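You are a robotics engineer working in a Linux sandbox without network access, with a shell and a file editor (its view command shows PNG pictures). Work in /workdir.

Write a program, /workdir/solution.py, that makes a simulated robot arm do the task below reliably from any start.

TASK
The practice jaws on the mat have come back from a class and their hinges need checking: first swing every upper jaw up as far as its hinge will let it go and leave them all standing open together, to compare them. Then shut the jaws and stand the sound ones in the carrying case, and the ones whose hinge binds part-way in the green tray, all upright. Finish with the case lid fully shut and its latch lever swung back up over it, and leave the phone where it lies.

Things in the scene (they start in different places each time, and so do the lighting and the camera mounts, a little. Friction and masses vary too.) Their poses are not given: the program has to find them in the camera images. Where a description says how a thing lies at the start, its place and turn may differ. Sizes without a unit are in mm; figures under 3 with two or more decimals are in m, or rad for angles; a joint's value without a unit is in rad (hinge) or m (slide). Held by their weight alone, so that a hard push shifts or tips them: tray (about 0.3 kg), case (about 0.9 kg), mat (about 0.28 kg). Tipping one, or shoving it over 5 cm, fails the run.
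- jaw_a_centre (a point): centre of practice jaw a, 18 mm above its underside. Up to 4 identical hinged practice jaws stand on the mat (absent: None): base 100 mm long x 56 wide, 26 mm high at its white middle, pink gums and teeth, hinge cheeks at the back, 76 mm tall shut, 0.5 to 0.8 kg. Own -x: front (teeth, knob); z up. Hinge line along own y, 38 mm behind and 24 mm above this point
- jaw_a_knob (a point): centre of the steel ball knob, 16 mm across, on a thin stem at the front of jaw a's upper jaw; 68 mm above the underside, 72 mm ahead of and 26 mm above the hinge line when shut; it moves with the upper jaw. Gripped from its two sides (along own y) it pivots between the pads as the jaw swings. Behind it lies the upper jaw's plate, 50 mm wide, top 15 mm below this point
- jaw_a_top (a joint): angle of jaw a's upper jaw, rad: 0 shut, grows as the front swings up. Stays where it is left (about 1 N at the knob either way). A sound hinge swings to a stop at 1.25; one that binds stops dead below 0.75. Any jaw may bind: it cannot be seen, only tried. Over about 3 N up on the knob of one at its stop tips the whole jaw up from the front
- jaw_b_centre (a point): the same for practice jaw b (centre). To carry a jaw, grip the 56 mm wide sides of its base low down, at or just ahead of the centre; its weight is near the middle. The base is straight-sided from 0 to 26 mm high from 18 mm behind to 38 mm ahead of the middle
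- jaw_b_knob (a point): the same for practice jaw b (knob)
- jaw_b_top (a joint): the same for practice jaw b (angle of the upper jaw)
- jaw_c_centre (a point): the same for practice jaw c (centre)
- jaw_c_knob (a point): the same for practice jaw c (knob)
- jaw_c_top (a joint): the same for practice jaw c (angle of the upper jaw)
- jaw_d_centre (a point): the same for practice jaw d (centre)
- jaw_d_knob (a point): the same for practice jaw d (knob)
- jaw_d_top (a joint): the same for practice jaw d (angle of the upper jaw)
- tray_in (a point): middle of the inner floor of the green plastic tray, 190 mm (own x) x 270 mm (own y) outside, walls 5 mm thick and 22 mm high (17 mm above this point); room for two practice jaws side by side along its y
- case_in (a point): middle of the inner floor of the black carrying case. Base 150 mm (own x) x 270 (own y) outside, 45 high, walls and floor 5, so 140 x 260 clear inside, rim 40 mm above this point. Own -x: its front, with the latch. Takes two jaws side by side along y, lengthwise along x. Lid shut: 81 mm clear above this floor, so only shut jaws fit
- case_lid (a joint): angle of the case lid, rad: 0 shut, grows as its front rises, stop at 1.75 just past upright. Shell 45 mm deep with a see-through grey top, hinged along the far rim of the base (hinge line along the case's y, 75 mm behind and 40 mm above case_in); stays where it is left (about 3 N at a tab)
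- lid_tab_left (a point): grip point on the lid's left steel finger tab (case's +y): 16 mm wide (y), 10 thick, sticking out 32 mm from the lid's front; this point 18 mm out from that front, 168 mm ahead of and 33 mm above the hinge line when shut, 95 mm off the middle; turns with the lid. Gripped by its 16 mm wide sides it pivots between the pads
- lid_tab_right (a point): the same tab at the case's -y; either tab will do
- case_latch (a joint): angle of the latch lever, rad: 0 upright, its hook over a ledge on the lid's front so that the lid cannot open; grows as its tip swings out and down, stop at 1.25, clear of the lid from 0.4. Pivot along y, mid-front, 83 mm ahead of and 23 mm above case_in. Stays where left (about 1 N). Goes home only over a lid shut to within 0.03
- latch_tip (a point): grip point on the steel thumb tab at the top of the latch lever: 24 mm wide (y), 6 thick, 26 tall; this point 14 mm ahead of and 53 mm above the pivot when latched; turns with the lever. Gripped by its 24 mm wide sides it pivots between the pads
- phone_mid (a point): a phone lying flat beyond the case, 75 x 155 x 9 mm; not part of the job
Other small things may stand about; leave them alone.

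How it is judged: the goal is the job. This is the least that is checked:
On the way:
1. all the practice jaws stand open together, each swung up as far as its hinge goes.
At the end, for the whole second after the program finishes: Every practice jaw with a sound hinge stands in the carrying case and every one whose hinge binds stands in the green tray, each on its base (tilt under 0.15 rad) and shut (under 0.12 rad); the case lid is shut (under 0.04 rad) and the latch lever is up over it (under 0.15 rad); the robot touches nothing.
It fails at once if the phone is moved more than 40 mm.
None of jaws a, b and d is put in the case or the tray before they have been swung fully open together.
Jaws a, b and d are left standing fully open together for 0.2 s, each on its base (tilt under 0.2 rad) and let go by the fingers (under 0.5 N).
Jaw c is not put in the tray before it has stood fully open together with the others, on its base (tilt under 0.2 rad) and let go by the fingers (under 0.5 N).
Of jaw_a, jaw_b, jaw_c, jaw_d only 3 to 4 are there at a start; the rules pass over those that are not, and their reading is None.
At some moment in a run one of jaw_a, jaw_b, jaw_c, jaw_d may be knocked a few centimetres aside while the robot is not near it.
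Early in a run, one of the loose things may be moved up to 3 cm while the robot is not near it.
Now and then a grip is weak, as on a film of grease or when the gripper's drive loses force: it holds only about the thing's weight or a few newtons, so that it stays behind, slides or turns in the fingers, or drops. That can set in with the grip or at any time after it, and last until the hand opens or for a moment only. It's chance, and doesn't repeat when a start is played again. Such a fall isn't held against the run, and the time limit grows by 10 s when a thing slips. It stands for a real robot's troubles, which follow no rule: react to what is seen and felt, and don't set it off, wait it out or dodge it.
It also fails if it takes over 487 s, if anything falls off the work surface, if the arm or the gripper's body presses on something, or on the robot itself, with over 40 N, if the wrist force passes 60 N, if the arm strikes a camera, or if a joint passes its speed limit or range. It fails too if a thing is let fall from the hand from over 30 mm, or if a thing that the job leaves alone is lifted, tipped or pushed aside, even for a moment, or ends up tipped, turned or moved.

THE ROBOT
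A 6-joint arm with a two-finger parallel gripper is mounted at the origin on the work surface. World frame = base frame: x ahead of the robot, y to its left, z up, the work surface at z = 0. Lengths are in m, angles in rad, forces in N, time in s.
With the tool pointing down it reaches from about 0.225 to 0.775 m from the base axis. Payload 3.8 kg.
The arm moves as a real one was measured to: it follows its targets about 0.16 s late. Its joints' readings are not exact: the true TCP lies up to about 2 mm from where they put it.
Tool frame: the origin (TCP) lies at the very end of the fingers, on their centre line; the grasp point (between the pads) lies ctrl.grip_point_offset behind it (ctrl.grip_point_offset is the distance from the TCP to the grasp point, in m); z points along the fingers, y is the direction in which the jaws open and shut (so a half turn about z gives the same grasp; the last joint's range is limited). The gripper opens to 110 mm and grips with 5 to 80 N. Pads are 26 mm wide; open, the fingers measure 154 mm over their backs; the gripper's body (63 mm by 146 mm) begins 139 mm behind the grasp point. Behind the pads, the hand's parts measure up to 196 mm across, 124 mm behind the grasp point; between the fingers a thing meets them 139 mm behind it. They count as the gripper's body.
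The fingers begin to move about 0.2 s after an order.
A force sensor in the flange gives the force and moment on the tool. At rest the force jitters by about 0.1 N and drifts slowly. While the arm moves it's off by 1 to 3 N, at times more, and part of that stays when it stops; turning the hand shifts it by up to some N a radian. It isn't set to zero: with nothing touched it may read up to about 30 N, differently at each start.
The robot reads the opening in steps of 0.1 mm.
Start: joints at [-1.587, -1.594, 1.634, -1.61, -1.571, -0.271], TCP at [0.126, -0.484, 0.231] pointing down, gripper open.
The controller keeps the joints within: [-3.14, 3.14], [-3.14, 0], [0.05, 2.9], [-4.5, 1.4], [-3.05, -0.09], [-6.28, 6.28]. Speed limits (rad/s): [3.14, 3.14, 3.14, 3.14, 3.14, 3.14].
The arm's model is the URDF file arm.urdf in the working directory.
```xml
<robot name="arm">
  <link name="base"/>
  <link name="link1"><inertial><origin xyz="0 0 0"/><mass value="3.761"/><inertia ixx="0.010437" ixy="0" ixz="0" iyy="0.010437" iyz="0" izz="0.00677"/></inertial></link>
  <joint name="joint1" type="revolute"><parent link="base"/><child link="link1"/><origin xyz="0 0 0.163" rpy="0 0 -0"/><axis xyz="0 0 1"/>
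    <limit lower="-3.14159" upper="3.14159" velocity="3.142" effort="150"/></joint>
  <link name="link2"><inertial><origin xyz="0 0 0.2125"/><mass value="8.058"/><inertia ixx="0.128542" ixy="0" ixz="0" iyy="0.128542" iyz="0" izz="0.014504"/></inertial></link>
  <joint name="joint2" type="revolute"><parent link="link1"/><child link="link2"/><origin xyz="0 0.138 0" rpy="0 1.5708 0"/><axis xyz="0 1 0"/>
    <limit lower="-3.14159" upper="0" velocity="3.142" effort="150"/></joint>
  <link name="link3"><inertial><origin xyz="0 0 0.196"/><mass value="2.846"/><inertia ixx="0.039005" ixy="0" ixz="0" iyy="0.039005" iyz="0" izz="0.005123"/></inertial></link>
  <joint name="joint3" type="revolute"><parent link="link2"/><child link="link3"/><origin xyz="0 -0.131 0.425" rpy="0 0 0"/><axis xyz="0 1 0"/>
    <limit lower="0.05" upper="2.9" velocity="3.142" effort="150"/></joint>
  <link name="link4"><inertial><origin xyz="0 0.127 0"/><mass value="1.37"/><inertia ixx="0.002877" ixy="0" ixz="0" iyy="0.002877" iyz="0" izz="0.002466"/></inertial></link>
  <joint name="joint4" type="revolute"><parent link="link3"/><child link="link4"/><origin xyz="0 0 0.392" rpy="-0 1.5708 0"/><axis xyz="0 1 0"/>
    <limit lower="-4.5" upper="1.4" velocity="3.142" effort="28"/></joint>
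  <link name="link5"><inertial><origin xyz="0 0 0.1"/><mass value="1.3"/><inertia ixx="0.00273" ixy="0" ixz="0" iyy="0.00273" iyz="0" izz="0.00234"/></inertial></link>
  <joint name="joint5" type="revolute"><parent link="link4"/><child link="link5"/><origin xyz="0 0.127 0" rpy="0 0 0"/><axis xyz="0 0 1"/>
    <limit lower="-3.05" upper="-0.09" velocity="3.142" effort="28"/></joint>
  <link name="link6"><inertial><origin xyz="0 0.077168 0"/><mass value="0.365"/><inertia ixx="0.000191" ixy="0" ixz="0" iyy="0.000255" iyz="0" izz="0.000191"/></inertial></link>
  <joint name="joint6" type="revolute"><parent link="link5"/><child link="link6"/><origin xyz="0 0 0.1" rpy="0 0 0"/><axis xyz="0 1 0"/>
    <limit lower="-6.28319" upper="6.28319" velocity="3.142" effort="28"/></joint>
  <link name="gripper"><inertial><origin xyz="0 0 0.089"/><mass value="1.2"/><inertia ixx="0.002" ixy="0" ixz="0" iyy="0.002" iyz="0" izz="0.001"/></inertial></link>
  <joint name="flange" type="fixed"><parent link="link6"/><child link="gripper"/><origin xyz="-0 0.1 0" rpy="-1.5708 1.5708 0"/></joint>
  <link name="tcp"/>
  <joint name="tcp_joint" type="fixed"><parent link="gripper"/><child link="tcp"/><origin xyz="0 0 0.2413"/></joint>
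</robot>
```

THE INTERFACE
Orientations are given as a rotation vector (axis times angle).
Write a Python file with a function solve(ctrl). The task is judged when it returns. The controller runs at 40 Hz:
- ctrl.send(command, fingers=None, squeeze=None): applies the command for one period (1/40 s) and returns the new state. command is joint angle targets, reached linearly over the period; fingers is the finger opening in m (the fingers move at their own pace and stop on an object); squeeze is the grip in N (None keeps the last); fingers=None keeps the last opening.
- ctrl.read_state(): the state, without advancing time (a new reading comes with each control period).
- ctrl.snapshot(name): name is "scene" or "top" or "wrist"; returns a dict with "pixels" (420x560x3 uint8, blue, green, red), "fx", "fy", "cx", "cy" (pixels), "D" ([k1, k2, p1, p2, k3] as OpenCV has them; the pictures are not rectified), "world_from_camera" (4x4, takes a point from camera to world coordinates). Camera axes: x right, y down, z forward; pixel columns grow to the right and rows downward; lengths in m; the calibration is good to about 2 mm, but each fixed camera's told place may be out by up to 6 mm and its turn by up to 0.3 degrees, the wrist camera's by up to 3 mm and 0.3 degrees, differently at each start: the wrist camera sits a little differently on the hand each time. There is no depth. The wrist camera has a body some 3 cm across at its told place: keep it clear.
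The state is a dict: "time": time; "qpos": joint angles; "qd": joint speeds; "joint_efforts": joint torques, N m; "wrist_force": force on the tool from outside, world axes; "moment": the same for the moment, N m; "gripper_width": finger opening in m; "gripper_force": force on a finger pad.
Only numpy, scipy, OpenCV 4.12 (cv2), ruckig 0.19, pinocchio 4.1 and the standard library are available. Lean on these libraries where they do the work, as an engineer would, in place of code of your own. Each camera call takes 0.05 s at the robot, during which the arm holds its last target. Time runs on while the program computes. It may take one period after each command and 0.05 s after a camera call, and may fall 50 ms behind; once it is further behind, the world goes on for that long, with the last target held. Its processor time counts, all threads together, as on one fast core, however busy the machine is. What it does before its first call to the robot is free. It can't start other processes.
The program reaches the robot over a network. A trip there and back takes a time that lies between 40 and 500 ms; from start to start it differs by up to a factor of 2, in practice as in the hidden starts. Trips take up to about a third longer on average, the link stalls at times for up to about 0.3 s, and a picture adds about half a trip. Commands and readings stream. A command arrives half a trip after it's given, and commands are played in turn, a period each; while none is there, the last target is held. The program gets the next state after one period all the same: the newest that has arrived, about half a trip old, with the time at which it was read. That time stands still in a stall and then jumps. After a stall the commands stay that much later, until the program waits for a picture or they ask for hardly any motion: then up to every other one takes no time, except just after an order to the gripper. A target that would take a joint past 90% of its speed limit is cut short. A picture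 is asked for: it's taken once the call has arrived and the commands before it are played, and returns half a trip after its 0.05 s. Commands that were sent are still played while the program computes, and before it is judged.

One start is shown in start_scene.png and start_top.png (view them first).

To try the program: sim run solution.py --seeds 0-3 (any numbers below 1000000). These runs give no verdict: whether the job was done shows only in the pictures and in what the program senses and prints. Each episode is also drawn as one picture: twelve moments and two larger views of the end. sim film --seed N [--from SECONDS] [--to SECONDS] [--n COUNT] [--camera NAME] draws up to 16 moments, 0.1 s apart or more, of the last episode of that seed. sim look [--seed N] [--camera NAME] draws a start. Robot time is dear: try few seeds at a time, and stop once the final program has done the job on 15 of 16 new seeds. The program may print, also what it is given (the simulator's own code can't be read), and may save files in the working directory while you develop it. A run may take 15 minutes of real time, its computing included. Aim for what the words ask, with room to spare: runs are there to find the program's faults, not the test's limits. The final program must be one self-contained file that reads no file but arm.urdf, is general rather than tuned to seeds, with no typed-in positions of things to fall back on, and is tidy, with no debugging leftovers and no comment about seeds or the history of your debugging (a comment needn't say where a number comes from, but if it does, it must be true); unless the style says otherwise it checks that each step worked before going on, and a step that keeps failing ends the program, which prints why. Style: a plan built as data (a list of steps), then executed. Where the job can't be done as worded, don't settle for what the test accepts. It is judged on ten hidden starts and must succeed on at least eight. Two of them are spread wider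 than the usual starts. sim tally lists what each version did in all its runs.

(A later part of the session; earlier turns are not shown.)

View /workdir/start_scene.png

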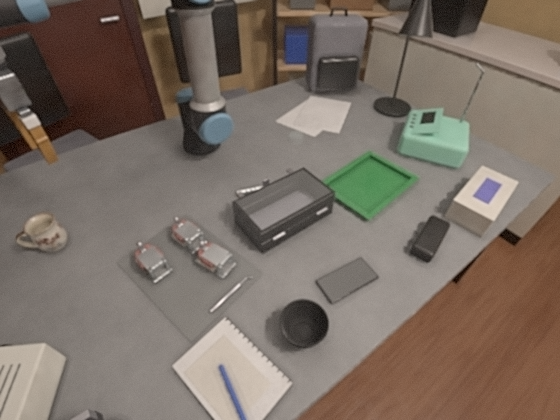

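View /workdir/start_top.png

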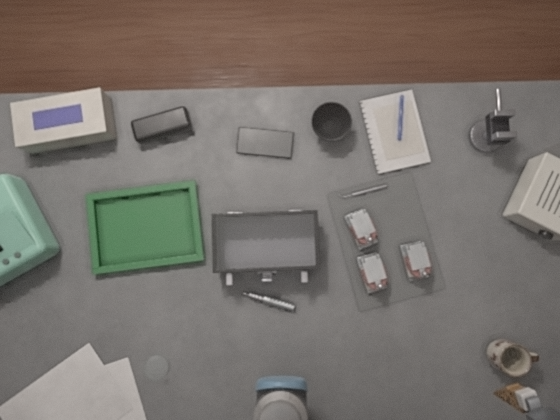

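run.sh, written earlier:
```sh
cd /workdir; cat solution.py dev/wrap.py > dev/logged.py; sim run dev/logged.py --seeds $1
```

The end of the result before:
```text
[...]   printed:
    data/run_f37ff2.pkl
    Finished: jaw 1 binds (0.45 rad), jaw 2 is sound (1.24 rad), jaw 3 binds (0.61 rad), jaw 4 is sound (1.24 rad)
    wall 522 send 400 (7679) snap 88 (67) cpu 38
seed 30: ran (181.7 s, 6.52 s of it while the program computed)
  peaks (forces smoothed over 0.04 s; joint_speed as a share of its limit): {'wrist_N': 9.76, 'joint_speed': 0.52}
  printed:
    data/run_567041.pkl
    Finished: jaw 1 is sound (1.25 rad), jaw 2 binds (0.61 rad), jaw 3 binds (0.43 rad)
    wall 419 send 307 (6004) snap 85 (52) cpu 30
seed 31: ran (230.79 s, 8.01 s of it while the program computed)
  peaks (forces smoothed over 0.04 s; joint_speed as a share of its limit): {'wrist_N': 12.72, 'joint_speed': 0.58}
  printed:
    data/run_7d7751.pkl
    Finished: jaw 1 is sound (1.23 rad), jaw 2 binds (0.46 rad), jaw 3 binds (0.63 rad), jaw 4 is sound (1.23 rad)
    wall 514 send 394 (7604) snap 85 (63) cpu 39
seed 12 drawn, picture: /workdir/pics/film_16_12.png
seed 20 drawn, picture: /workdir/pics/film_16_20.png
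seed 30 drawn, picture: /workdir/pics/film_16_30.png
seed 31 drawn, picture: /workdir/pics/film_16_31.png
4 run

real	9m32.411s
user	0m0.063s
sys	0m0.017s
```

```bash
cd /workdir; cat > dev/brief.py <<'E'
import sys;sys.path.insert(0,'dev');sys.path.insert(0,'.')
from vt import *
from solution import *
import re
for r in sys.argv[1:]:
    L=loadrun(r);out=[];E=L['ev']
    for t,m in E:
        m=m.replace('np.float64','')
        if m.startswith('## ') and 'done' in m:out.append('|%.0f\n'%t if 'up to its' in m or 'all jaws' in m or 'open the lid' in m else '|')
        elif m.startswith('##'):out.append(m)
        elif m.startswith('let_go'):out.append('LG'+m[7:].replace(' at ','@'))
        elif m.startswith('steady'):out.append('sr'+m[18:])
        elif m.startswith('stereo'):p=re.findall(r'-?\d+\.\d*',m.split('[')[1]);out.append('S%s:%.2f'%(m.split()[3],float(p[6]))+('TILT' if float(p[4]) else ''))
        elif m.startswith('still'):out.append('y' if 'True' in m else 'n')
        elif m.startswith('sag'):x=m.split();out.append('sag%s/%s'%(x[1][:6],x[3]))
        elif m.startswith('look_at_case'):p=re.findall(r'-?\d+\.\d*',m);out.append('C(%s,%s,%s)'%(p[0],p[6],p[7]))
        elif m.startswith('grips_for') and 'True' in m:out.append('CROWDED')
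    S=L['states'];qd=np.array([s['qd'] for s in S]);i=np.unravel_index(abs(qd).argmax(),qd.shape)
    print('==',r,'qd',i[1],'%.2f at %.1f'%(qd[i],S[i[0]]['time']),'min case score %.2f'%min(f[2] for f in L['fits'] if f[1]=='CASE'));print(' '.join(out))
E
python3 dev/brief.py f5152f f37ff2 567041 7d7751
cat > dev/ends.py <<'E'
import sys;sys.path.insert(0,'dev')
from vt import *
cv2.imwrite('m.png',sheet([cv2.imread(f)[675:] for f in sys.argv[1:]],2,.75))
E
python3 dev/ends.py pics/film_16_*.png
python3 - <<'E'
import sys;sys.path.insert(0,'dev');sys.path.insert(0,'.')
from vt import *
F=[f.strip() for f in open('looks.txt')]
for i in(13,24,34,32,19,11):
    im=cv2.imread(F[i-10]);print(i,np.median(im[150:].reshape(-1,3),0),np.median(im.reshape(-1,3),0))
E
```

View /workdir/m.png

```text
== f5152f qd 5 -2.50 at 121.4 min case score 0.51
C(0.5103,0.,0.) | S0.60:0.06 sr2.47 LG2.47@0.491 S0.53:0.45 |22
 S0.57:0.05 LG3.41@1.325 S0.46:1.23 |43
 S0.59:0.06 sr3.14 LG3.15@0.665 S0.50:0.62 |63
 S0.58:0.02 LG3.67@1.316 S0.47:1.23 |84
 y y n y y |86
 n y sr-9.85 LG-10.21@-0.045 | y sr-9.38 LG-10.11@-0.045 | y sr-9.47 LG-9.58@-0.045 | y sr-10.39 LG-10.66@-0.045 | C(0.51,0.,0.) LG1.96@0.750 C(0.5101,0.,0.72) | C(0.5101,0.,0.72) LG1.13@1.700 C(0.5105,1.6823,0.72) |145
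 S0.58:0.01 sag0.0/0.0545 sag0.0/0.0545 S0.61:-0.00 | S0.58:0.01 sag0.0/0.0545 sag0.0/0.0545 S0.59:-0.00 | S0.58:0.03 sag0.0/0.0545 sag0.0/0.0545 S0.60:-0.01 | S0.58:0.02 sag0.0/0.0545 sag0.0/0.0545 S0.60:-0.01 | y y n y n y |228
 C(0.5104,1.6851,0.72) sr-10.02 LG-10.35@-0.025 C(0.5102,0.,0.72) | C(0.5102,0.,0.72) sr-6.07 LG-6.48@-0.070 C(0.5101,0.,0.) | | ## Finished: jaw 1 is sound (1.23 rad), jaw 2 binds (0.45 rad), jaw 3 is sound (1.23 rad), jaw 4 binds (0.62 rad)
== f37ff2 qd 3 1.73 at 28.1 min case score 0.32
C(0.6103,0.,0.) | S0.55:0.02 LG3.08@1.310 S0.46:1.24 |30
 S0.55:0.05 sr2.49 LG2.58@0.508 S0.47:0.45 |45
 S0.55:0.03 LG3.80@1.304 S0.47:1.24 |64
 S0.54:0.02 sr2.40 LG2.42@0.671 S0.48:0.61 |81
 y y n y y |82
 n y sr-9.54 LG-9.66@-0.045 | y sr-9.06 LG-9.14@-0.045 | y sr-9.74 LG-9.70@-0.045 | y sr-8.86 LG-9.77@-0.045 | C(0.6103,0.,0.) LG2.25@0.750 C(0.61,0.,0.7) | C(0.61,0.,0.7) LG1.41@1.700 C(0.6119,1.6667,0.7) |136
 S0.55:0.01 sag0.0022/0.0545 sag0.0001/0.0545 S0.55:-0.01 | S0.55:0.01 sag0.0/0.0545 sag0.0016/0.0545 S0.57:-0.01 | S0.55:0.01 sag0.0013/0.0545 sag0.0/0.0545 S0.57:-0.00 | S0.55:0.02 sag0.0006/0.0545 sag0.0/0.0545 S0.56:-0.00 | y y n y y |206
 C(0.611,1.6725,0.7) sr-0.89 sr-9.02 LG-9.22@-0.050 C(0.6102,0.,0.72) | C(0.6102,0.,0.72) sr-5.85 LG-6.12@-0.070 C(0.6103,0.,0.) | | ## Finished: jaw 1 binds (0.45 rad), jaw 2 is sound (1.24 rad), jaw 3 binds (0.61 rad), jaw 4 is sound (1.24 rad)
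== 567041 qd 3 1.62 at 37.4 min case score 0.52
C(0.5481,0.,0.) | S0.59:0.02 sr2.49 LG2.45@0.674 S0.49:0.61 |20
 S0.59:0.02 LG3.34@1.299 S0.50:1.25 |39
 S0.58:0.04 sr2.34 LG2.15@0.503 S0.51:0.43 |54
 y n y y |56
 n y sr-9.42 LG-9.42@-0.045 | y sr-9.64 LG-9.56@-0.045 | y sr-8.95 LG-10.03@-0.045 | C(0.5485,0.,0.) LG2.05@0.750 C(0.548,0.,0.72) | C(0.548,0.,0.72) LG1.89@1.700 C(0.5551,1.629,0.72) |101
 S0.59:0.02 sag0.0/0.0545 sag0.0/0.0545 S0.61:-0.01 | S0.57:0.02 sag0.0/0.0545 sag0.0/0.0545 S0.61:0.00 | S0.57:0.03 sag0.0/0.0545 sag0.0/0.0545 S0.58:-0.01 | y y n y |154
 C(0.5553,1.6273,0.72) sr-6.81 LG-6.93@-0.025 C(0.5522,0.,0.68) | C(0.5522,0.,0.68) sr-1.99 sr-7.62 LG-7.70@-0.140 C(0.5532,0.,0.) | | ## Finished: jaw 1 is sound (1.25 rad), jaw 2 binds (0.61 rad), jaw 3 binds (0.43 rad)
== 7d7751 qd 2 1.82 at 126.4 min case score 0.54
C(0.6204,0.,0.) | S0.55:0.01 LG3.34@1.301 S0.45:1.23 |23
 S0.53:0.03 sr2.65 LG2.57@0.477 S0.47:0.46 |39
 S0.53:0.02 sr2.89 LG2.77@0.662 S0.45:0.63 |55
 S0.54:0.02 LG3.19@1.302 S0.49:1.23 |74
 y y n y y |76
 y sr-9.29 LG-9.91@-0.045 | y sr-10.00 LG-10.69@-0.045 | y sr-10.07 LG-10.32@-0.045 | y sr-9.17 LG-9.36@-0.045 | C(0.6198,0.,0.) LG2.51@0.750 C(0.6198,0.,0.7) | C(0.6198,0.,0.7) LG2.04@1.700 C(0.631,1.6093,0.7) |128
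 S0.54:-0.00 sag0.0/0.0545 sag0.0012/0.0545 S0.55:0.00 | S0.52:0.00 sag0.0/0.0545 sag0.0012/0.0545 S0.55:-0.00 | S0.53:0.00 sag4.3642/0.0545 sag0.0/0.0545 S0.52:-0.02 | S0.51:-0.00 sag0.0/0.0545 sag0.0/0.0545 S0.52:-0.00 | y n y n y y |203
 C(0.6311,1.6089,0.7) sr-9.66 LG-10.03@-0.025 C(0.6304,0.,0.7) | C(0.6304,0.,0.7) sr-2.68 sr-9.68 LG-9.71@-0.140 C(0.6305,0.,0.02) | | ## Finished: jaw 1 is sound (1.23 rad), jaw 2 binds (0.46 rad), jaw 3 binds (0.63 rad), jaw 4 is sound (1.23 rad)
13 [123. 125. 125.] [117. 120. 119.]
24 [119. 121. 123.] [111. 114. 117.]
34 [121. 124. 128.] [118. 120. 127.]
32 [129. 131. 135.] [120. 123. 126.]
19 [120. 123. 122.] [113. 115. 117.]
11 [151. 158. 158.] [141. 149. 148.]
```

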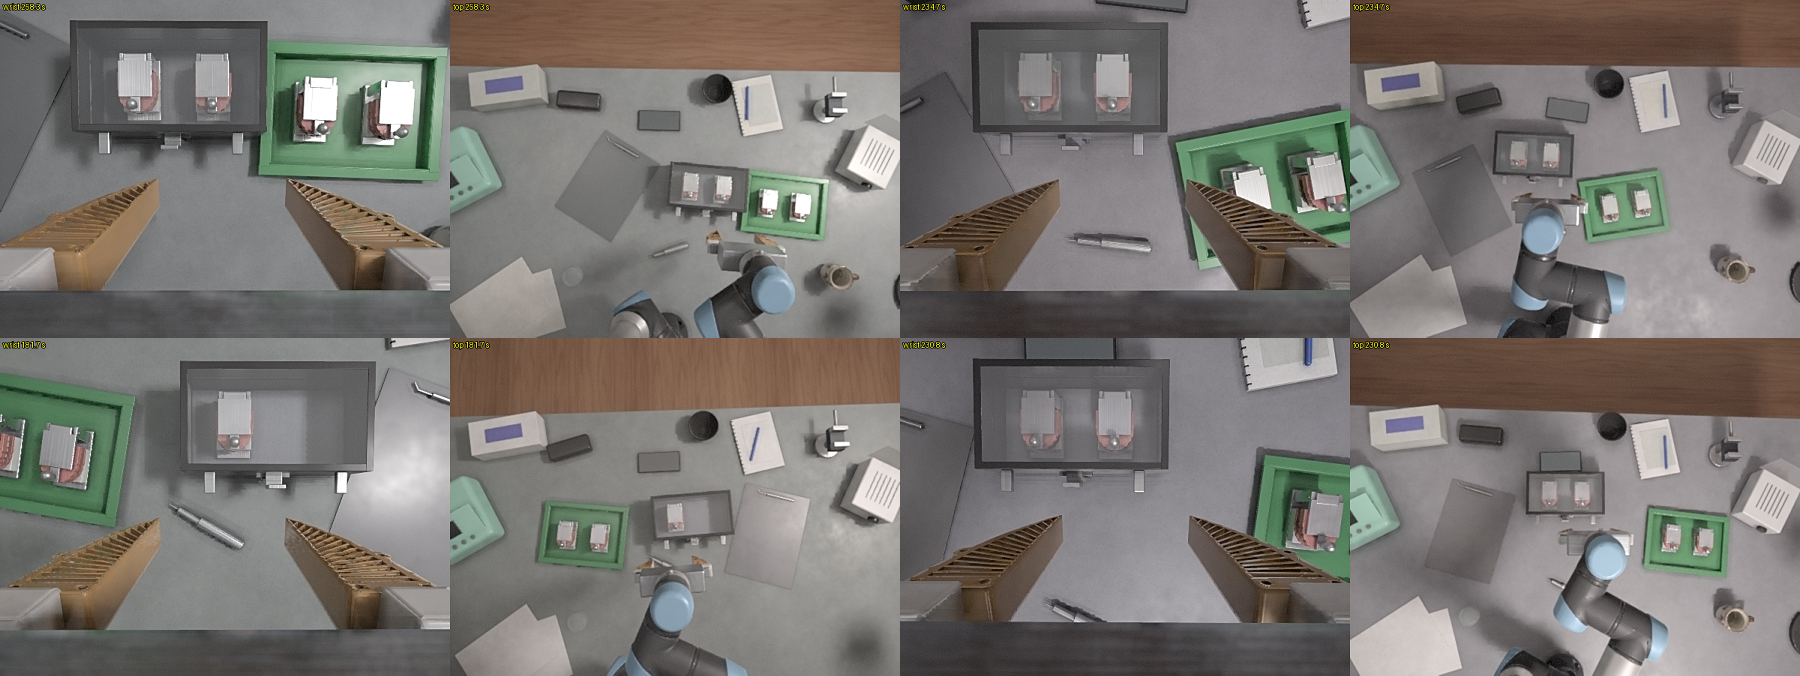

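```bash
cd /workdir; python3 dev/show.py 7d7751 116 128 | cut -c1-150; cp m2.png a2.png; sim film --seed 31 --from 120.5 --to 125 --n 12 --camera scene; python3 dev/show.py f37ff2 0 12 | cut -c1-150;  python3 - <<'E'
import sys;sys.path.insert(0,'dev');sys.path.insert(0,'.')
from vt import *
L=loadrun('7d7751');T=[s['pixels'][110:270,190:390] for s in L['shots'] if s['name']=='top']
cv2.imwrite('a.png',sheet(T,3,3))
E
```

View /workdir/a.png

View /workdir/a2.png

```text
117.2 0.42 0.42  fit #26 CASE 0.54 [ 0.6197  0.0011 -0.0012  0.0365  0.      0.     -0.0002  0.    ]
117.2  fit #26 CASE 0.55 [ 0.6198  0.001  -0.0015  0.0363  0.      0.      0.      0.    ]
117.2  look_at_case [ 0.6198  0.001  -0.0015  0.0363  0.      0.      0.      0.7   ]
117.2  ## 117.7 s  done: open the latch
117.2  look_at_case [ 0.6198  0.001  -0.0015  0.0363  0.      0.      0.      0.7   ]
120.8  grip 0.0148 6.0
124.5  turn (1.7, 0.55) -> False cmd 1.700 meas 1.601
125.3  let_go 2.04 at 1.700
picture: /workdir/pics/part_1_31.png
4.1 0.41 0.44 0.49 0.45 0.37 0.38  fit #2 CASE 0.32 [ 0.6291  0.1184  0.     -0.0438  0.      0.      0.0055  0.    ]
4.1  fit #2 CASE 0.33 [ 0.6297  0.1188 -0.0008 -0.0479  0.      0.      0.      0.    ]
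7.3 0.41 0.40 0.17 0.35  fit #4 CASE 0.53 [ 0.6102  0.1095  0.     -0.0465  0.      0.     -0.0097  0.    ]
7.3  fit #4 CASE 0.53 [ 0.6099  0.1094 -0.0006 -0.0466  0.      0.      0.      0.    ]
10.4 0.45 0.45 0.41 0.41  fit #6 CASE 0.50 [ 0.6101  0.1086 -0.0006 -0.0469  0.      0.      0.0017  0.    ]
10.4  fit #6 CASE 0.50 [ 0.6103  0.1086 -0.001  -0.0464  0.      0.      0.      0.    ]
10.4  look_at_case [ 0.6103  0.1086 -0.001  -0.0464  0.      0.      0.      0.    ]
10.4  survey shift [[-0.4532  1.549  -0.993 ]
 [-0.9439  0.3622 -0.2313]
 [-0.5486 -0.0013 -0.606 ]
 [-1.5112 -0.7312 -0.5416]
 [-1.8214 -0.0602 -0.8209]
 [-1.103   0.2938 -0.7295]] tray [ 0.4322 -0.2142  0.      0.1441]
10.4  ##  10.9 s  done: find the case, the tray and the jaws
```

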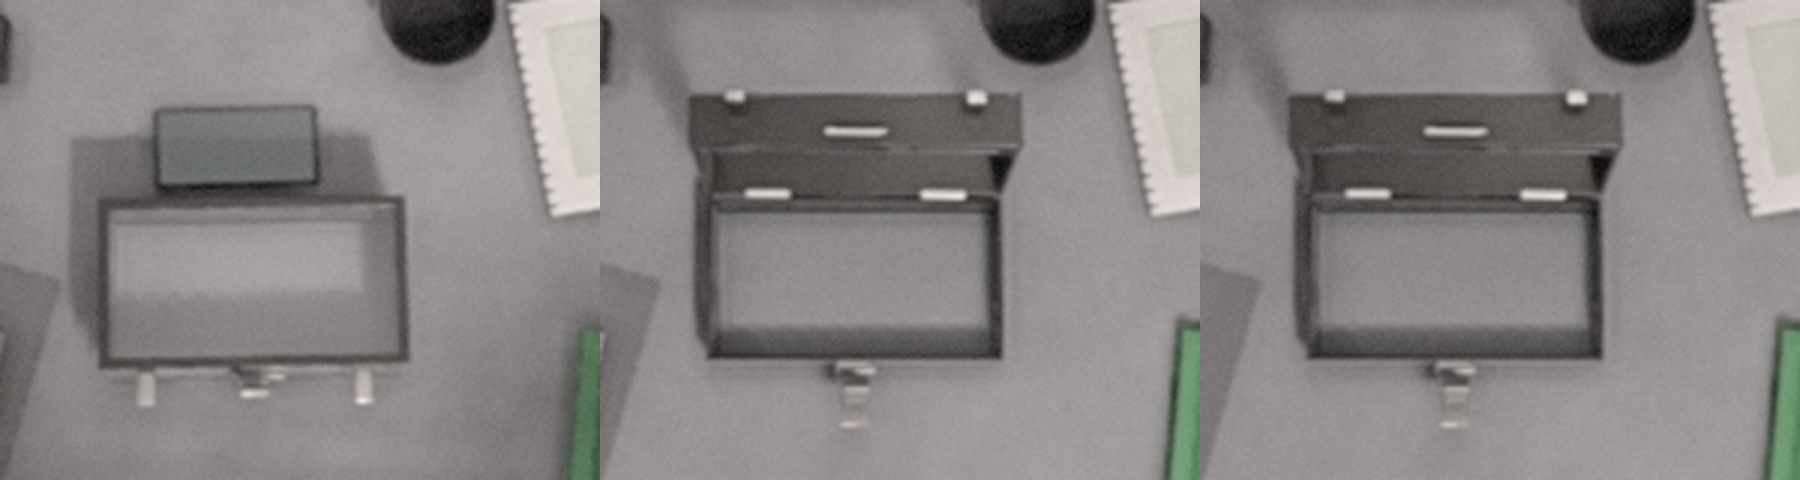

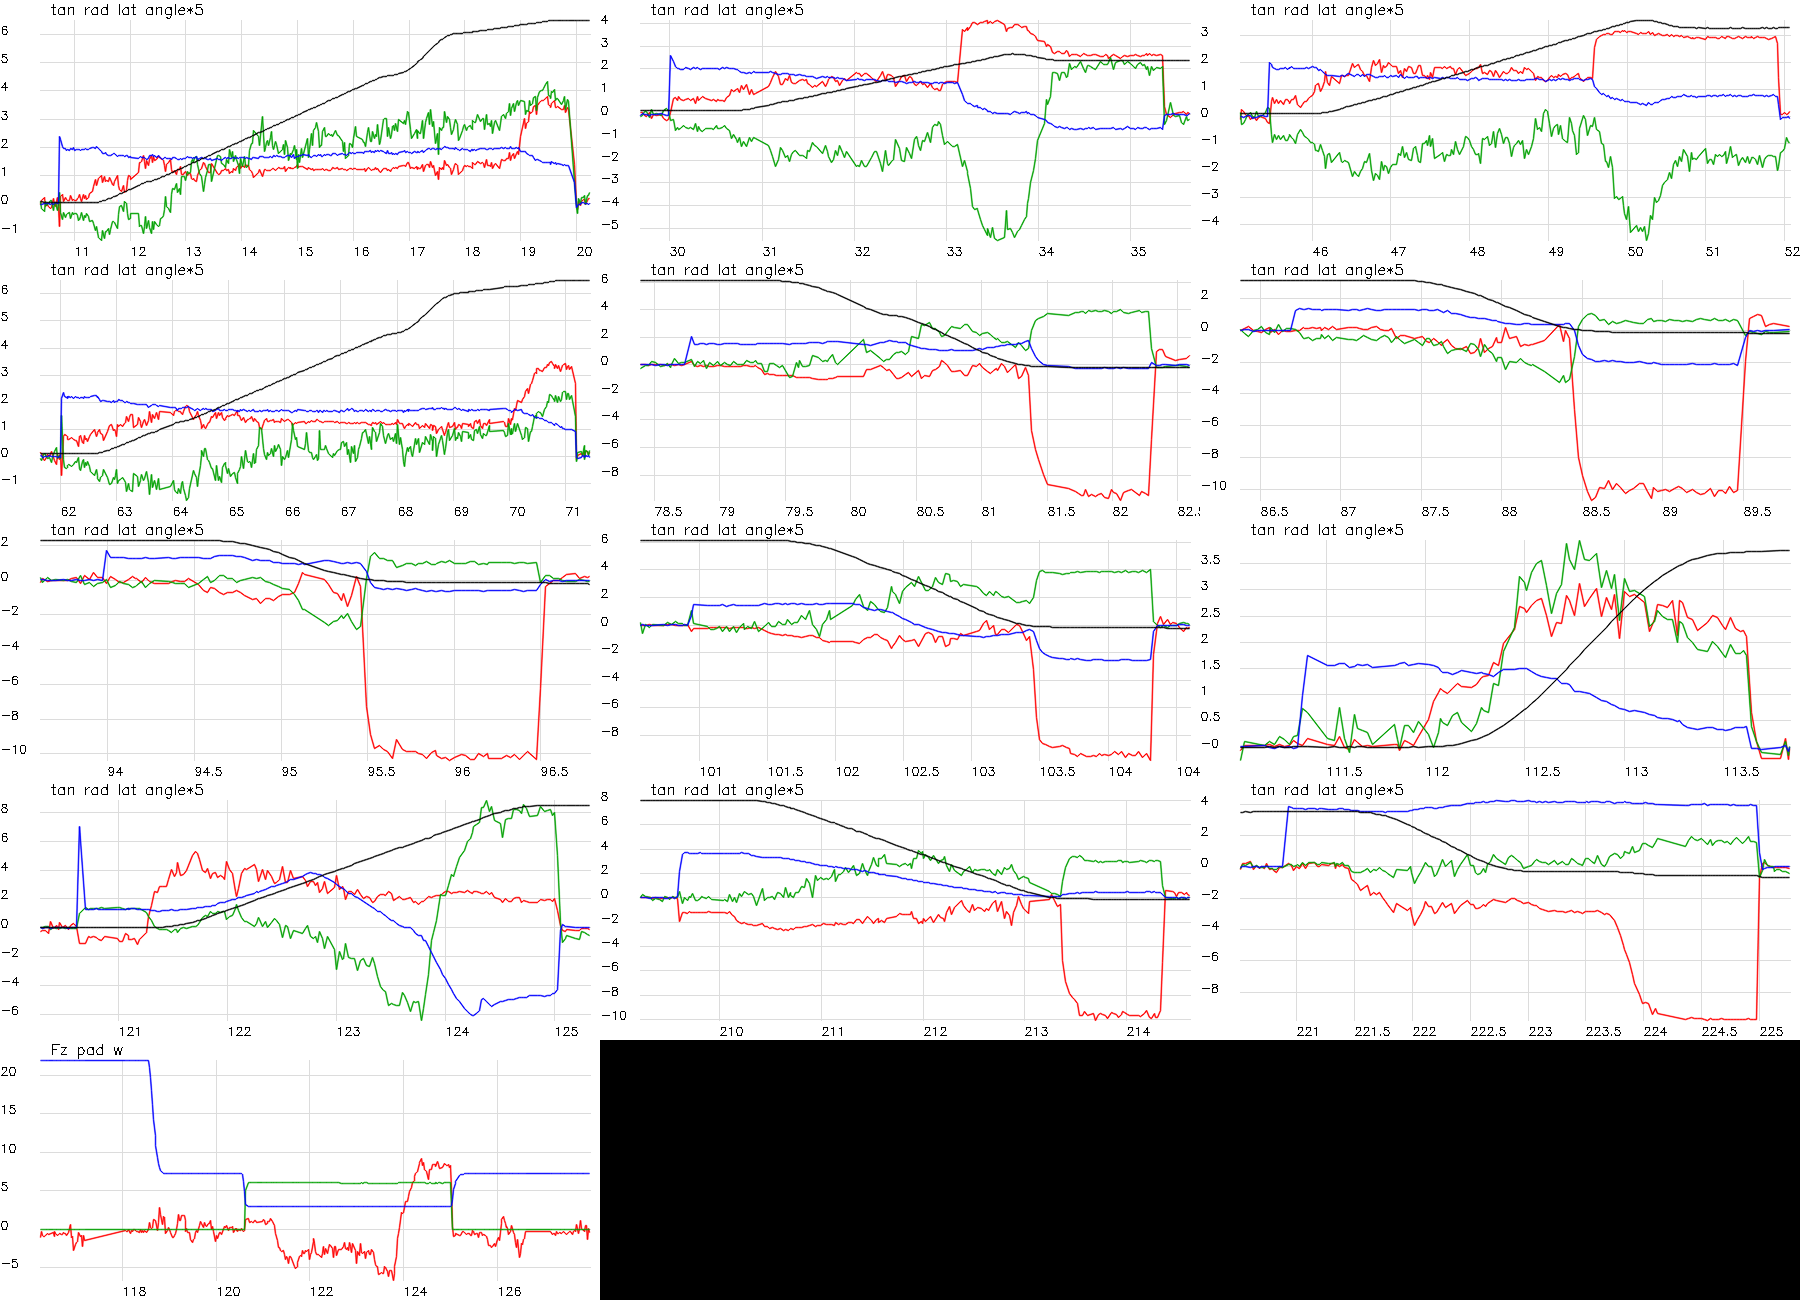

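```bash
cd /workdir && wc -l solution.py && sed -n 1,480p solution.py
```

```bash
cd /workdir && sed -n 480,880p solution.py
```

```bash
cd /workdir && sed -n 880,1400p solution.py
```

```bash
cd /workdir && cat dev/wrap.py dev/run.sh dev/brief.py dev/ed.py; sim tally; nproc
```

```text
1263 solution.py
"""Check the hinges of the practice jaws, sort the jaws into the case and the tray, and latch the case.

The top camera finds things roughly.  Before each grip the wrist camera fits a small solid model to the
thing, and the force sensor feels the hinge stops.  make_plan() lists the steps and solve() runs them.
Lengths are in m, except in the shapes of the things, which are written in mm.
"""
from collections import deque, namedtuple
from dataclasses import dataclass
from functools import partial

import cv2
import numpy as np
import pinocchio as pin
from ruckig import InputParameter, Ruckig, Trajectory

cv2.setNumThreads(1)

MM = 1e-3
UP = np.array([0.0, 0.0, 1.0])


class StepFailed(Exception):
    """A step did not do what it should; it may be tried again."""


# ---------------------------------------------------------------------------- poses and shapes

# A pose is an array with these entries.  Z is the height of a thing's underside, or of the fingertips.
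X, Y, Z, YAW, PITCH, ROLL, TOP, LATCH = range(8)
LID = TOP


def make_pose(position, yaw=0.0, pitch=0.0):
    return np.array([*position, yaw, pitch, 0.0, 0.0, 0.0])


def changed(pose, index, value):
    pose = pose.copy()
    pose[index] = value
    return pose


def variants(pose, index, values):
    return [changed(pose, index, value) for value in values]


def rotation_of(pose):
    return pin.rpy.rpyToMatrix(pose[ROLL], pose[PITCH], pose[YAW])


def wrap(angle):
    return (angle + np.pi) % (2 * np.pi) - np.pi


def to_world(pose, points, hinge=None):
    if hinge is not None:
        points = hinge.swing(points, pose[hinge.index])
    return points @ rotation_of(pose).T + pose[:3]


def to_own(pose, points, hinge=None):
    points = (points - pose[:3]) @ rotation_of(pose)
    return points if hinge is None else hinge.swing(points, -pose[hinge.index])


@dataclass(frozen=True)
class Hinge:
    """A part that swings about a line along its thing's y axis, and the handle by which it is gripped."""
    index: int       # place of its angle in a pose
    sense: int       # +1 if the angle grows with a turn about +y
    pivot: tuple     # in the thing's frame, mm
    handle: tuple    # in the thing's frame at angle 0, mm
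    width: float     # of the handle, m

    def swing(self, points, angle):
        pivot = np.array(self.pivot) * MM
        return (points - pivot) @ pin.rpy.rpyToMatrix(0.0, self.sense * angle, 0.0).T + pivot

    def handle_at(self, pose, angle):
        return to_world(pose, self.swing(np.array(self.handle) * MM, angle))

    def angle_of(self, pose, point):
        """The hinge angle at which the handle is nearest to a point in the world."""
        x, _, z = to_own(pose, point) / MM - self.pivot
        x0, _, z0 = np.subtract(self.handle, self.pivot)
        return self.sense * np.arctan2(x * z0 - z * x0, x * x0 + z * z0)

    def opening_direction(self, pose, angle):
        chord = self.handle_at(pose, angle + 0.01) - self.handle_at(pose, angle - 0.01)
        return chord / np.linalg.norm(chord)


class Prism:
    """A convex upright prism.  `shade` is its value in a colour template; `edges` names the edges that show."""

    def __init__(self, outline, z0, z1, hinge=None, shade=0.0, edges="top", solid=True, weight=1.0):
        self.hinge, self.shade, self.solid, self.weight = hinge, shade, solid, weight
        bottom, top = (np.c_[outline, np.full(len(outline), z)] * MM for z in (z0, z1))
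        self.corners = np.vstack([bottom, top])
        sides = np.cross(np.roll(top, -1, axis=0) - top, UP)
        self.normals = np.vstack([sides / np.linalg.norm(sides, axis=1)[:, None], UP, -UP])
        self.offsets = (self.corners @ self.normals.T).max(axis=0)
        ends = {"top": (top, np.roll(top, -1, axis=0)), "bottom": (bottom, np.roll(bottom, -1, axis=0)),
                "sides": (bottom, top)}
        self.lines = [line for name in edges.split() for line in zip(*ends[name])]

    def hides(self, points, eye):
        """Which of the points this prism hides from the eye, all in its own frame."""
        depth = self.offsets - 0.3 * MM - points @ self.normals.T
        rate = (eye - points) @ self.normals.T
        rate[np.abs(rate) < 1e-9] = 1e-9
        enter = np.where(rate < 0, depth / rate, 0).max(axis=1)
        return enter < np.where(rate > 0, depth / rate, 1).min(axis=1)


Wire = namedtuple("Wire", "lines hinge solid weight", defaults=(None, False, 1.0))


class Model:
    """Parts, listed from the bottom up, and perhaps a ball: (hinge, centre, radius)."""

    def __init__(self, parts, spacing, ball=None):
        self.parts, self.ball = parts, ball
        self.samples = []    # (part, points on its edges, directions of the edges)
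        for part in parts:
            points, directions = [], []
            for a, b in part.lines:
                length = np.linalg.norm(b - a)
                count = max(1, round(length / (spacing * MM)))
                points += [a + (b - a) * (i + 0.5) / count for i in range(count)]
                directions += [(b - a) / length] * count
            if points:
                self.samples.append((part, np.array(points), np.array(directions)))

    def edge_points(self, pose, eye):
        """World points on the model's edges, the edges' directions there, and their weights."""
        points = [to_world(pose, p, part.hinge) for part, p, _ in self.samples]
        ahead = [to_world(pose, p + d, part.hinge) for part, p, d in self.samples]
        weights = [np.full(len(p), part.weight) for part, p, _ in self.samples]
        if self.ball:
            hinge, centre, radius = self.ball
            centre = to_world(pose, np.array(centre) * MM, hinge)
            sight = (centre - eye) / np.linalg.norm(centre - eye)
            across = np.cross(sight, [1.0, 0.0, 0.0])
            across /= np.linalg.norm(across)
            turn = np.linspace(0, 2 * np.pi, 28, endpoint=False)[:, None]
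            spokes = np.cos(turn) * across + np.sin(turn) * np.cross(sight, across)
            points.append(centre + radius * MM * spokes)
            ahead.append(points[-1] + np.cross(sight, spokes))
            weights.append(np.full(len(turn), 1.5))
        points = np.vstack(points)
        return points, np.vstack(ahead) - points, np.concatenate(weights)

    def hides(self, pose, points, eye):
        hidden = np.zeros(len(points), bool)
        for part in self.parts:
            if part.solid:
                hidden |= part.hides(to_own(pose, points, part.hinge), to_own(pose, eye, part.hinge))
        return hidden


def rectangle(x0, x1, y0, y1):
    return [(x0, y0), (x1, y0), (x1, y1), (x0, y1)]


def arch(front, middle, back, half_width):
    """Outline of a row of gums: straight from the back to the middle, then half an ellipse."""
    turn = np.linspace(0, np.pi, 11)
    curve = np.c_[middle - (middle - front) * np.sin(turn), half_width * np.cos(turn)]
    return [(back, half_width), *curve, (back, -half_width)]


KNOB = Hinge(TOP, +1, (38, 0, 42), (-34, 0, 68), 0.016)
LID_TABS = [Hinge(LID, +1, (75, 0, 45), (-97, y, 78), 0.016) for y in (95, -95)]
LATCH_TAB = Hinge(LATCH, -1, (-83, 0, 28), (-99, 0, 81), 0.024)

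JAW = Model([
    Prism(rectangle(-50, 50, -28, 28), 0, 6),                                        # base plate
    Prism(rectangle(-38, 18, -28, 28), 6, 25),                                       # white middle
    Prism(arch(-41, -8, 17, 28), 25, 31, shade=1),                                   # lower gums
    Prism(arch(-37, -8, 17, 23.5), 31, 35, shade=0.2, solid=False),                  # lower teeth
    Prism(arch(-28, -8, 17, 15), 31, 32, shade=1, edges="", solid=False),            # gums inside them
    Prism(arch(-24, -8, 17, 11), 25, 31, solid=False),                               # floor of the mouth
    Prism(rectangle(32, 46, 19, 24), 6, 49.5),                                       # hinge cheeks
    Prism(rectangle(32, 46, -24, -19), 6, 49.5),
    Prism(arch(-38, -8, 17, 25), 35, 39, KNOB, edges=""),                            # upper teeth
    Prism(arch(-42, -8, 17, 29.5), 39, 48, KNOB, shade=1, edges="top bottom"),       # upper gums
    Prism(rectangle(32, 44, -16.5, 16.5), 48, 53, KNOB),                             # hinge leaf
    Prism(rectangle(-20.5, 34, -25, 25), 48, 53, KNOB, edges="top bottom", weight=1.5),    # plate
    Prism(rectangle(-43, -18, -7, 7), 48, 53, KNOB, edges="top bottom"),             # tongue under the knob
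    Prism(rectangle(-39.5, -28.5, -5.5, 5.5), 63, 73, KNOB, edges=""),               # core of the knob
], spacing=3, ball=(KNOB, KNOB.handle, 8))

CASE = Model([
    Prism(rectangle(-75, 75, -135, 135), 0, 45, solid=False),                        # base
    Prism(rectangle(-75, 75, -135, 135), 45, 90, LID_TABS[0], edges="top bottom sides"),   # lid
    Prism(rectangle(-66, 66, -126, 126), 89.9, 90, LID_TABS[0], solid=False),        # its window
    Prism(rectangle(-107, -75, 87, 103), 73, 83, LID_TABS[0], edges="top sides", weight=2),
    Prism(rectangle(-107, -75, -103, -87), 73, 83, LID_TABS[0], edges="top sides", weight=2),
], spacing=4)

LEVER = Model([
    Prism(rectangle(-86, -80, -12, 12), 28, 64, LATCH_TAB, edges="sides"),           # shank
    Prism(rectangle(-100, -75.5, -12, 12), 64, 67, LATCH_TAB, edges="top bottom"),   # hook
    Prism(rectangle(-100, -94, -12, 12), 67, 94, LATCH_TAB, edges="top sides"),      # thumb tab
], spacing=1.5)

TRAY_OUTLINE = Prism(rectangle(-110, 110, -150, 150), 0, 22)    # with the flange round its walls


def finger_model(opening):
    """Outlines of the fingers in the hand's frame: x towards the camera's side, z up from the fingertips."""
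    lines = []
    for side in (1, -1):
        y = side * opening / 2
        near, far = np.array([12 * MM, y, 0]), np.array([-12 * MM, y, 0])
        lines += [(near, far), (far, far + [0, 0, 0.04]), (near, near + [0, side * 0.0145, 0.04])]
    return Model([Wire(lines)], spacing=1.5)


def hand_solids(opening):
    """Corners of convex solids that cover the fingers and the gripper's body, in the hand's frame."""
    section = [(opening / 2 - 0.002, -0.002), (opening / 2 - 0.002, 0.15), (opening / 2 + 0.055, 0.15),
               (opening / 2 + 0.003, -0.002)]
    fingers = [[(x, side * y, z) for x in (-0.015, 0.015) for y, z in section] for side in (1, -1)]
    body = [(x, y, z) for x in (-0.032, 0.026) for y in (-0.1, 0.1) for z in (0.155, 0.16)]
    return [np.array(solid) for solid in (*fingers, body)]


# ---------------------------------------------------------------------------- vision

class View:
    """One picture with its camera, and the searches that find a model in it."""

    def __init__(self, shot):
        self.matrix = np.array([[shot["fx"], 0, shot["cx"]], [0, shot["fy"], shot["cy"]], [0, 0, 1]])
        self.distortion = np.array(shot["D"], float)
        self.rotation = np.array(shot["world_from_camera"])[:3, :3]
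        self.eye = np.array(shot["world_from_camera"])[:3, 3]
        blue, green, red = cv2.split(cv2.GaussianBlur(shot["pixels"].astype(np.float32), (0, 0), 0.7))
        level = (blue + green + red) / 3 + 20
        self.channels = np.dstack([np.log(level), (red - green) / level])
        redness = (red - green - 1.5 * np.maximum(green - blue, 0)) / level
        tint = np.median(redness[np.abs(red - green) <= np.quantile(np.abs(red - green)[::4, ::4], 0.4)])
        self.pink = np.clip((redness - np.clip(tint, -0.05, 0.05) - 0.05) / 0.14, 0, 1)
        self.green = np.clip(((green - np.maximum(red, blue)) / level - 0.08) / 0.1, 0, 1)
        self.clear = np.ones(level.shape, np.float32)    # 0 where the picture is to be ignored

    def project(self, points):
        local = (points - self.eye) @ self.rotation
        flat = local[:, :2] / np.maximum(local[:, 2:], 0.01)
        r2 = np.minimum((flat ** 2).sum(axis=1, keepdims=True), 2.0)
        flat = flat * (1 + self.distortion[0] * r2 + self.distortion[1] * r2 ** 2)
        return flat * np.diag(self.matrix)[:2] + self.matrix[:2, 2]

    def on_plane(self, pixels, height):
        flat = cv2.undistortPoints(np.array(pixels, float).reshape(-1, 1, 2), self.matrix, self.distortion)[:, 0]
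        rays = np.c_[flat, np.ones(len(flat))] @ self.rotation.T
        return self.eye + rays * (height - self.eye[2]) / rays[:, 2:]

    def ignore(self, corners):
        """Leave a convex solid's part of the picture out of the searches."""
        cv2.fillConvexPoly(self.clear, cv2.convexHull(self.project(corners).round().astype(np.int32)), 0)

    def blobs(self, colour, height, joining):
        """World outlines of the patches of a colour, heaviest first; patches `joining` pixels apart are one."""
        mask = (colour * self.clear > 0.3).astype(np.uint8)
        count, labels = cv2.connectedComponents(cv2.dilate(mask, np.ones((joining, joining), np.uint8)))
        patches = [np.argwhere((labels == i) & (mask > 0))[:, ::-1] for i in range(1, count)]
        return [self.on_plane(p, height) for p in sorted(patches, key=len, reverse=True) if len(p) >= 5]

    def visible_edges(self, model, pose, others=()):
        """Pixels, picture normals and weights of the model's edge points, and which of them can be seen."""
        points, directions, weights = model.edge_points(pose, self.eye)
        pixels = self.project(points)
        along = self.project(points + MM * directions) - pixels
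        length = np.linalg.norm(along, axis=1) + 1e-9
        seen = cv2.remap(self.clear, pixels[None].astype(np.float32), None, cv2.INTER_LINEAR)[0] > 0.99
        for other_model, other_pose in [(model, pose), *others]:
            seen &= ~other_model.hides(other_pose, points, self.eye)
        return pixels, along[:, ::-1] * [-1, 1] / length[:, None], weights * length / length.max(), seen

    def sliding(self, pose, height, reach, step):
        """For a search that slides a template: its centre pixel, its range, and a pose's place after a slide."""
        anchor = np.array([[pose[X], pose[Y], pose[Z] + height]])
        centre = self.project(anchor)[0]
        slide = int(reach * self.matrix[0, 0] / ((anchor[0] - self.eye) @ self.rotation[:, 2]) / step)

        def moved(candidate, place):
            shift = self.on_plane(centre + step * (np.array(place) - slide), anchor[0, 2]) - anchor
            return np.r_[candidate[:2] + shift[0, :2], candidate[2:]]
        return centre, slide, moved

    def match_colour(self, model, colour, poses, reach, step=2):
        """Slide each pose's colour template up to `reach` over a colour map.  Returns (score, best pose)."""
        centre, slide, moved = self.sliding(poses[0], 0.04, reach, step)
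        outlines = [[(self.project(to_world(pose, part.corners, part.hinge)) - centre) / step
                     for part in model.parts] for pose in poses]
        half = int(max(np.abs(np.vstack(outline)).max() for outline in outlines)) + 3
        size = 2 * (half + slide) + 1
        window = cv2.warpAffine(cv2.GaussianBlur(colour * self.clear, (0, 0), 0.5 * step),
                                np.c_[step * np.eye(2), centre - step * (half + slide)], (size, size),
                                flags=cv2.INTER_LINEAR | cv2.WARP_INVERSE_MAP)
        results = []
        for pose, outline in zip(poses, outlines):
            template, support = np.zeros((2, 2 * half + 1, 2 * half + 1), np.float32)
            for part, corners in zip(model.parts, outline):
                hull = cv2.convexHull(np.round((corners + half) * 16).astype(np.int32))
                cv2.fillConvexPoly(template, hull, part.shade, shift=4)
                cv2.fillConvexPoly(support, hull, 1, shift=4)
            template = cv2.GaussianBlur(template, (0, 0), 0.7)
            support = cv2.dilate(support, np.ones((5, 5), np.uint8))
            overlap = cv2.matchTemplate(window, template, cv2.TM_CCORR)
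            energy = cv2.matchTemplate(window ** 2, support, cv2.TM_CCORR) + (template ** 2).sum() + 1
            _, score, _, place = cv2.minMaxLoc(2 * overlap / energy)
            results.append((score, moved(pose, place)))
        return max(results, key=lambda result: result[0])

    def match_edges(self, model, poses, reach, others=(), blur=1.5):
        """Slide each pose's edges up to `reach` over the picture's edges.  Returns (score, best pose)."""
        _, slide, moved = self.sliding(poses[0], 0.07, reach, 1)
        gx, gy = (cv2.Sobel(self.channels[..., 0], cv2.CV_32F, *order, scale=1 / 8) for order in ((1, 0), (0, 1)))
        strength = np.hypot(gx, gy) + 1e-6
        scale = self.clear / (strength * (strength + 0.03))
        field = np.dstack([(gx * gx - gy * gy) * scale, 2 * gx * gy * scale])    # edge direction, angle doubled
        field = np.pad(cv2.GaussianBlur(field, (0, 0), blur), ((slide, slide), (slide, slide), (0, 0)))
        results = []
        for pose in poses:
            pixels, normals, weights, seen = self.visible_edges(model, pose, others)
            total = np.zeros((2 * slide + 1, 2 * slide + 1), np.float32)
            for (u, v), (nx, ny), weight in zip(pixels[seen].round().astype(int), normals[seen], weights[seen]):
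                patch = field[v:v + len(total), u:u + len(total)]
                total += patch @ np.float32([weight * (nx * nx - ny * ny), weight * 2 * nx * ny])
            _, score, _, place = cv2.minMaxLoc(total / np.float32(weights[seen].sum() + 0.1 * weights.sum()))
            results.append((score, moved(pose, place)))
        return max(results, key=lambda result: result[0])

    def edge_table(self, model, pose, free, others, span):
        """For the visible edge points: the picture's edge strength up to `span` pixels to either side, in
        quarter pixels; how far the pose's `free` entries move them sideways; and their weights."""
        pixels, normals, weights, seen = self.visible_edges(model, pose, others)
        nudged = [model.edge_points(changed(pose, i, pose[i] + 1e-4), self.eye)[0] for i in free]
        slopes = np.array([((self.project(points) - pixels) * normals).sum(axis=1) / 1e-4 for points in nudged])
        offsets = np.arange(-span - 0.5, span + 0.51, 0.25)
        across = (pixels[:, None] + offsets[:, None] * normals[:, None]).astype(np.float32)
        values = cv2.remap(self.channels, across, None, cv2.INTER_CUBIC, borderMode=cv2.BORDER_REPLICATE)
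        contrast = np.linalg.norm(values[seen, 4:] - values[seen, :-4], axis=2)
        return contrast / (contrast + 0.08), slopes.reshape(len(free), len(seen)).T[seen], weights[seen]


def edge_tables(views, *arguments):
    return map(np.concatenate, zip(*(view.edge_table(*arguments) for view in views)))


def fit(views, model, pose, spread, others=(), span=8):
    """Move the model, by about `spread` (by pose index), until its edges lie on the pictures' edges.

    Returns (mean edge strength, pose).  `others` are (model, pose) pairs that may hide it.
    """
    rng = np.random.default_rng(0)
    pose, free, sigma = pose.copy(), list(spread), np.array(list(spread.values()))
    for radius in (2.5, 0.8):
        strength, slopes, weights = edge_tables(views, model, pose, free, others, span)
        if len(weights) < 20:
            return 0.0, pose
        weights, rows = weights / weights.sum(), np.arange(len(weights)) * strength.shape[1]
        root = np.linalg.cholesky(np.linalg.inv((slopes.T * weights) @ slopes / radius ** 2 + np.diag(sigma ** -2)))
        move = np.zeros(len(free))
        for shrink, kept in ((1.0, 1), (0.45, 1), (0.2, 4), (0.1, 12)):
            trials = move + shrink * rng.standard_normal((400, len(free))) @ root.T
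            trials[0] = move
            columns = np.clip(np.rint((trials @ slopes.T + span) * 4).astype(int), 0, strength.shape[1] - 1)
            scores = strength.ravel()[columns + rows] @ weights
            move = trials[np.argsort(scores)[-kept:]].mean(axis=0)
        pose[free] += move
    return scores.max(), pose


def evidence(views, model, pose, others=()):
    """Sum of what speaks for and against a pose: each edge point counts against it where there is no edge."""
    strength, _, weights = edge_tables(views, model, pose, [], others, 0.5)
    return (strength.max(axis=1) - 0.3) @ weights


# ---------------------------------------------------------------------------- the arm

PERIOD = 1 / 40
HAND_FROM_TOOL = np.diag([-1.0, 1.0, -1.0])    # a level hand points down, with its camera on its +x side
SENSOR_TO_TCP = 0.34                           # the moments are given about a point this far behind the TCP
FULLY_OPEN = 0.11

Reading = namedtuple("Reading", "time hand force moment width pad_force")


def profile(distance, speed, acceleration):
    """Shares of a rest-to-rest move done after each period."""
    if distance < 1e-6:
        return np.ones(1)
    move, trajectory = InputParameter(1), Trajectory(1)
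    move.target_position, move.max_velocity = [distance], [speed]
    move.max_acceleration, move.max_jerk = [acceleration], [8 * acceleration]
    Ruckig(1).calculate(move, trajectory)
    times = np.minimum(np.arange(1, trajectory.duration / PERIOD + 1) * PERIOD, trajectory.duration)
    return np.array([trajectory.at_time(t)[0][0] for t in times]) / distance


class Arm:
    """Streams hand poses to the robot and keeps its recent readings."""

    def __init__(self, ctrl):
        self.ctrl = ctrl
        self.model = pin.buildModelFromUrdf("arm.urdf")
        self.data, self.tcp = self.model.createData(), self.model.getFrameId("tcp")
        self.readings = deque(maxlen=200)
        state = ctrl.read_state()
        self.record(state)
        self.joints = np.array(state["qpos"])
        self.start = self.target = self.now.hand
        self.camera_shifts = []    # from the wrist camera's told place to its true one, in the hand's frame

    @property
    def now(self):
        return self.readings[-1]

    def recent(self, seconds, before=None):
        """The latest readings, or those up to the time `before`; at least three, as the link may have stalled."""
        found = [r for r in self.readings if before is None or r.time <= before]
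        count = sum(r.time >= found[-1].time - seconds for r in found)
        return found[-max(count, 3):]

    def tool_at(self, joints):
        pin.framesForwardKinematics(self.model, self.data, joints)
        return self.data.oMf[self.tcp]

    def record(self, state):
        if self.readings and state["time"] <= self.now.time:
            return
        tool = self.tool_at(np.array(state["qpos"]))
        roll, pitch, yaw = pin.rpy.matrixToRpy(tool.rotation @ HAND_FROM_TOOL)
        hand = changed(make_pose(tool.translation, yaw, pitch), ROLL, roll)
        self.readings.append(Reading(state["time"], hand, np.array(state["wrist_force"]), np.array(state["moment"]),
                                     state["gripper_width"], state["gripper_force"]))

    def joints_for(self, hand):
        joints, rotation = self.joints.copy(), rotation_of(hand) @ HAND_FROM_TOOL
        for _ in range(30):
            tool = self.tool_at(joints)
            error = np.r_[hand[:3] - tool.translation, pin.log3(rotation @ tool.rotation.T)]
            if np.abs(error).max() < 1e-6:
                break
            jacobian = pin.computeFrameJacobian(self.model, self.data, joints, self.tcp, pin.LOCAL_WORLD_ALIGNED)
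            joints += np.linalg.solve(jacobian.T @ jacobian + 1e-6 * np.eye(6), jacobian.T @ error)
        within = (joints > self.model.lowerPositionLimit + 0.1) & (joints < self.model.upperPositionLimit - 0.1)
        if np.abs(error).max() > 1e-4 or not within.all() or np.abs(joints - self.joints).max() > 3 * PERIOD:
            raise StepFailed(f"the arm cannot reach {hand[:3].round(3)}")
        return joints

    def send(self, hand, **gripper):
        self.joints, self.target = self.joints_for(hand), hand
        self.record(self.ctrl.send(self.joints, **gripper))

    def fingers(self, opening, squeeze=None):
        self.send(self.target, fingers=opening, squeeze=squeeze)

    def wait(self, seconds):
        for _ in range(round(seconds / PERIOD)):
            self.send(self.target)

    def wait_until(self, condition, timeout=3.0):
        for _ in range(round(timeout / PERIOD)):
            if condition():
                return True
            self.send(self.target)
        return False

    def settle(self, seconds=0.25):
        """Wait until the readings, which come late, have shown the hand at rest at its target for a while."""
        def at_rest():
            places = np.array([r.hand[:3] for r in self.recent(seconds)])
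            return (len(places) > 4 and np.ptp(places, axis=0).max() < 0.3 * MM
```

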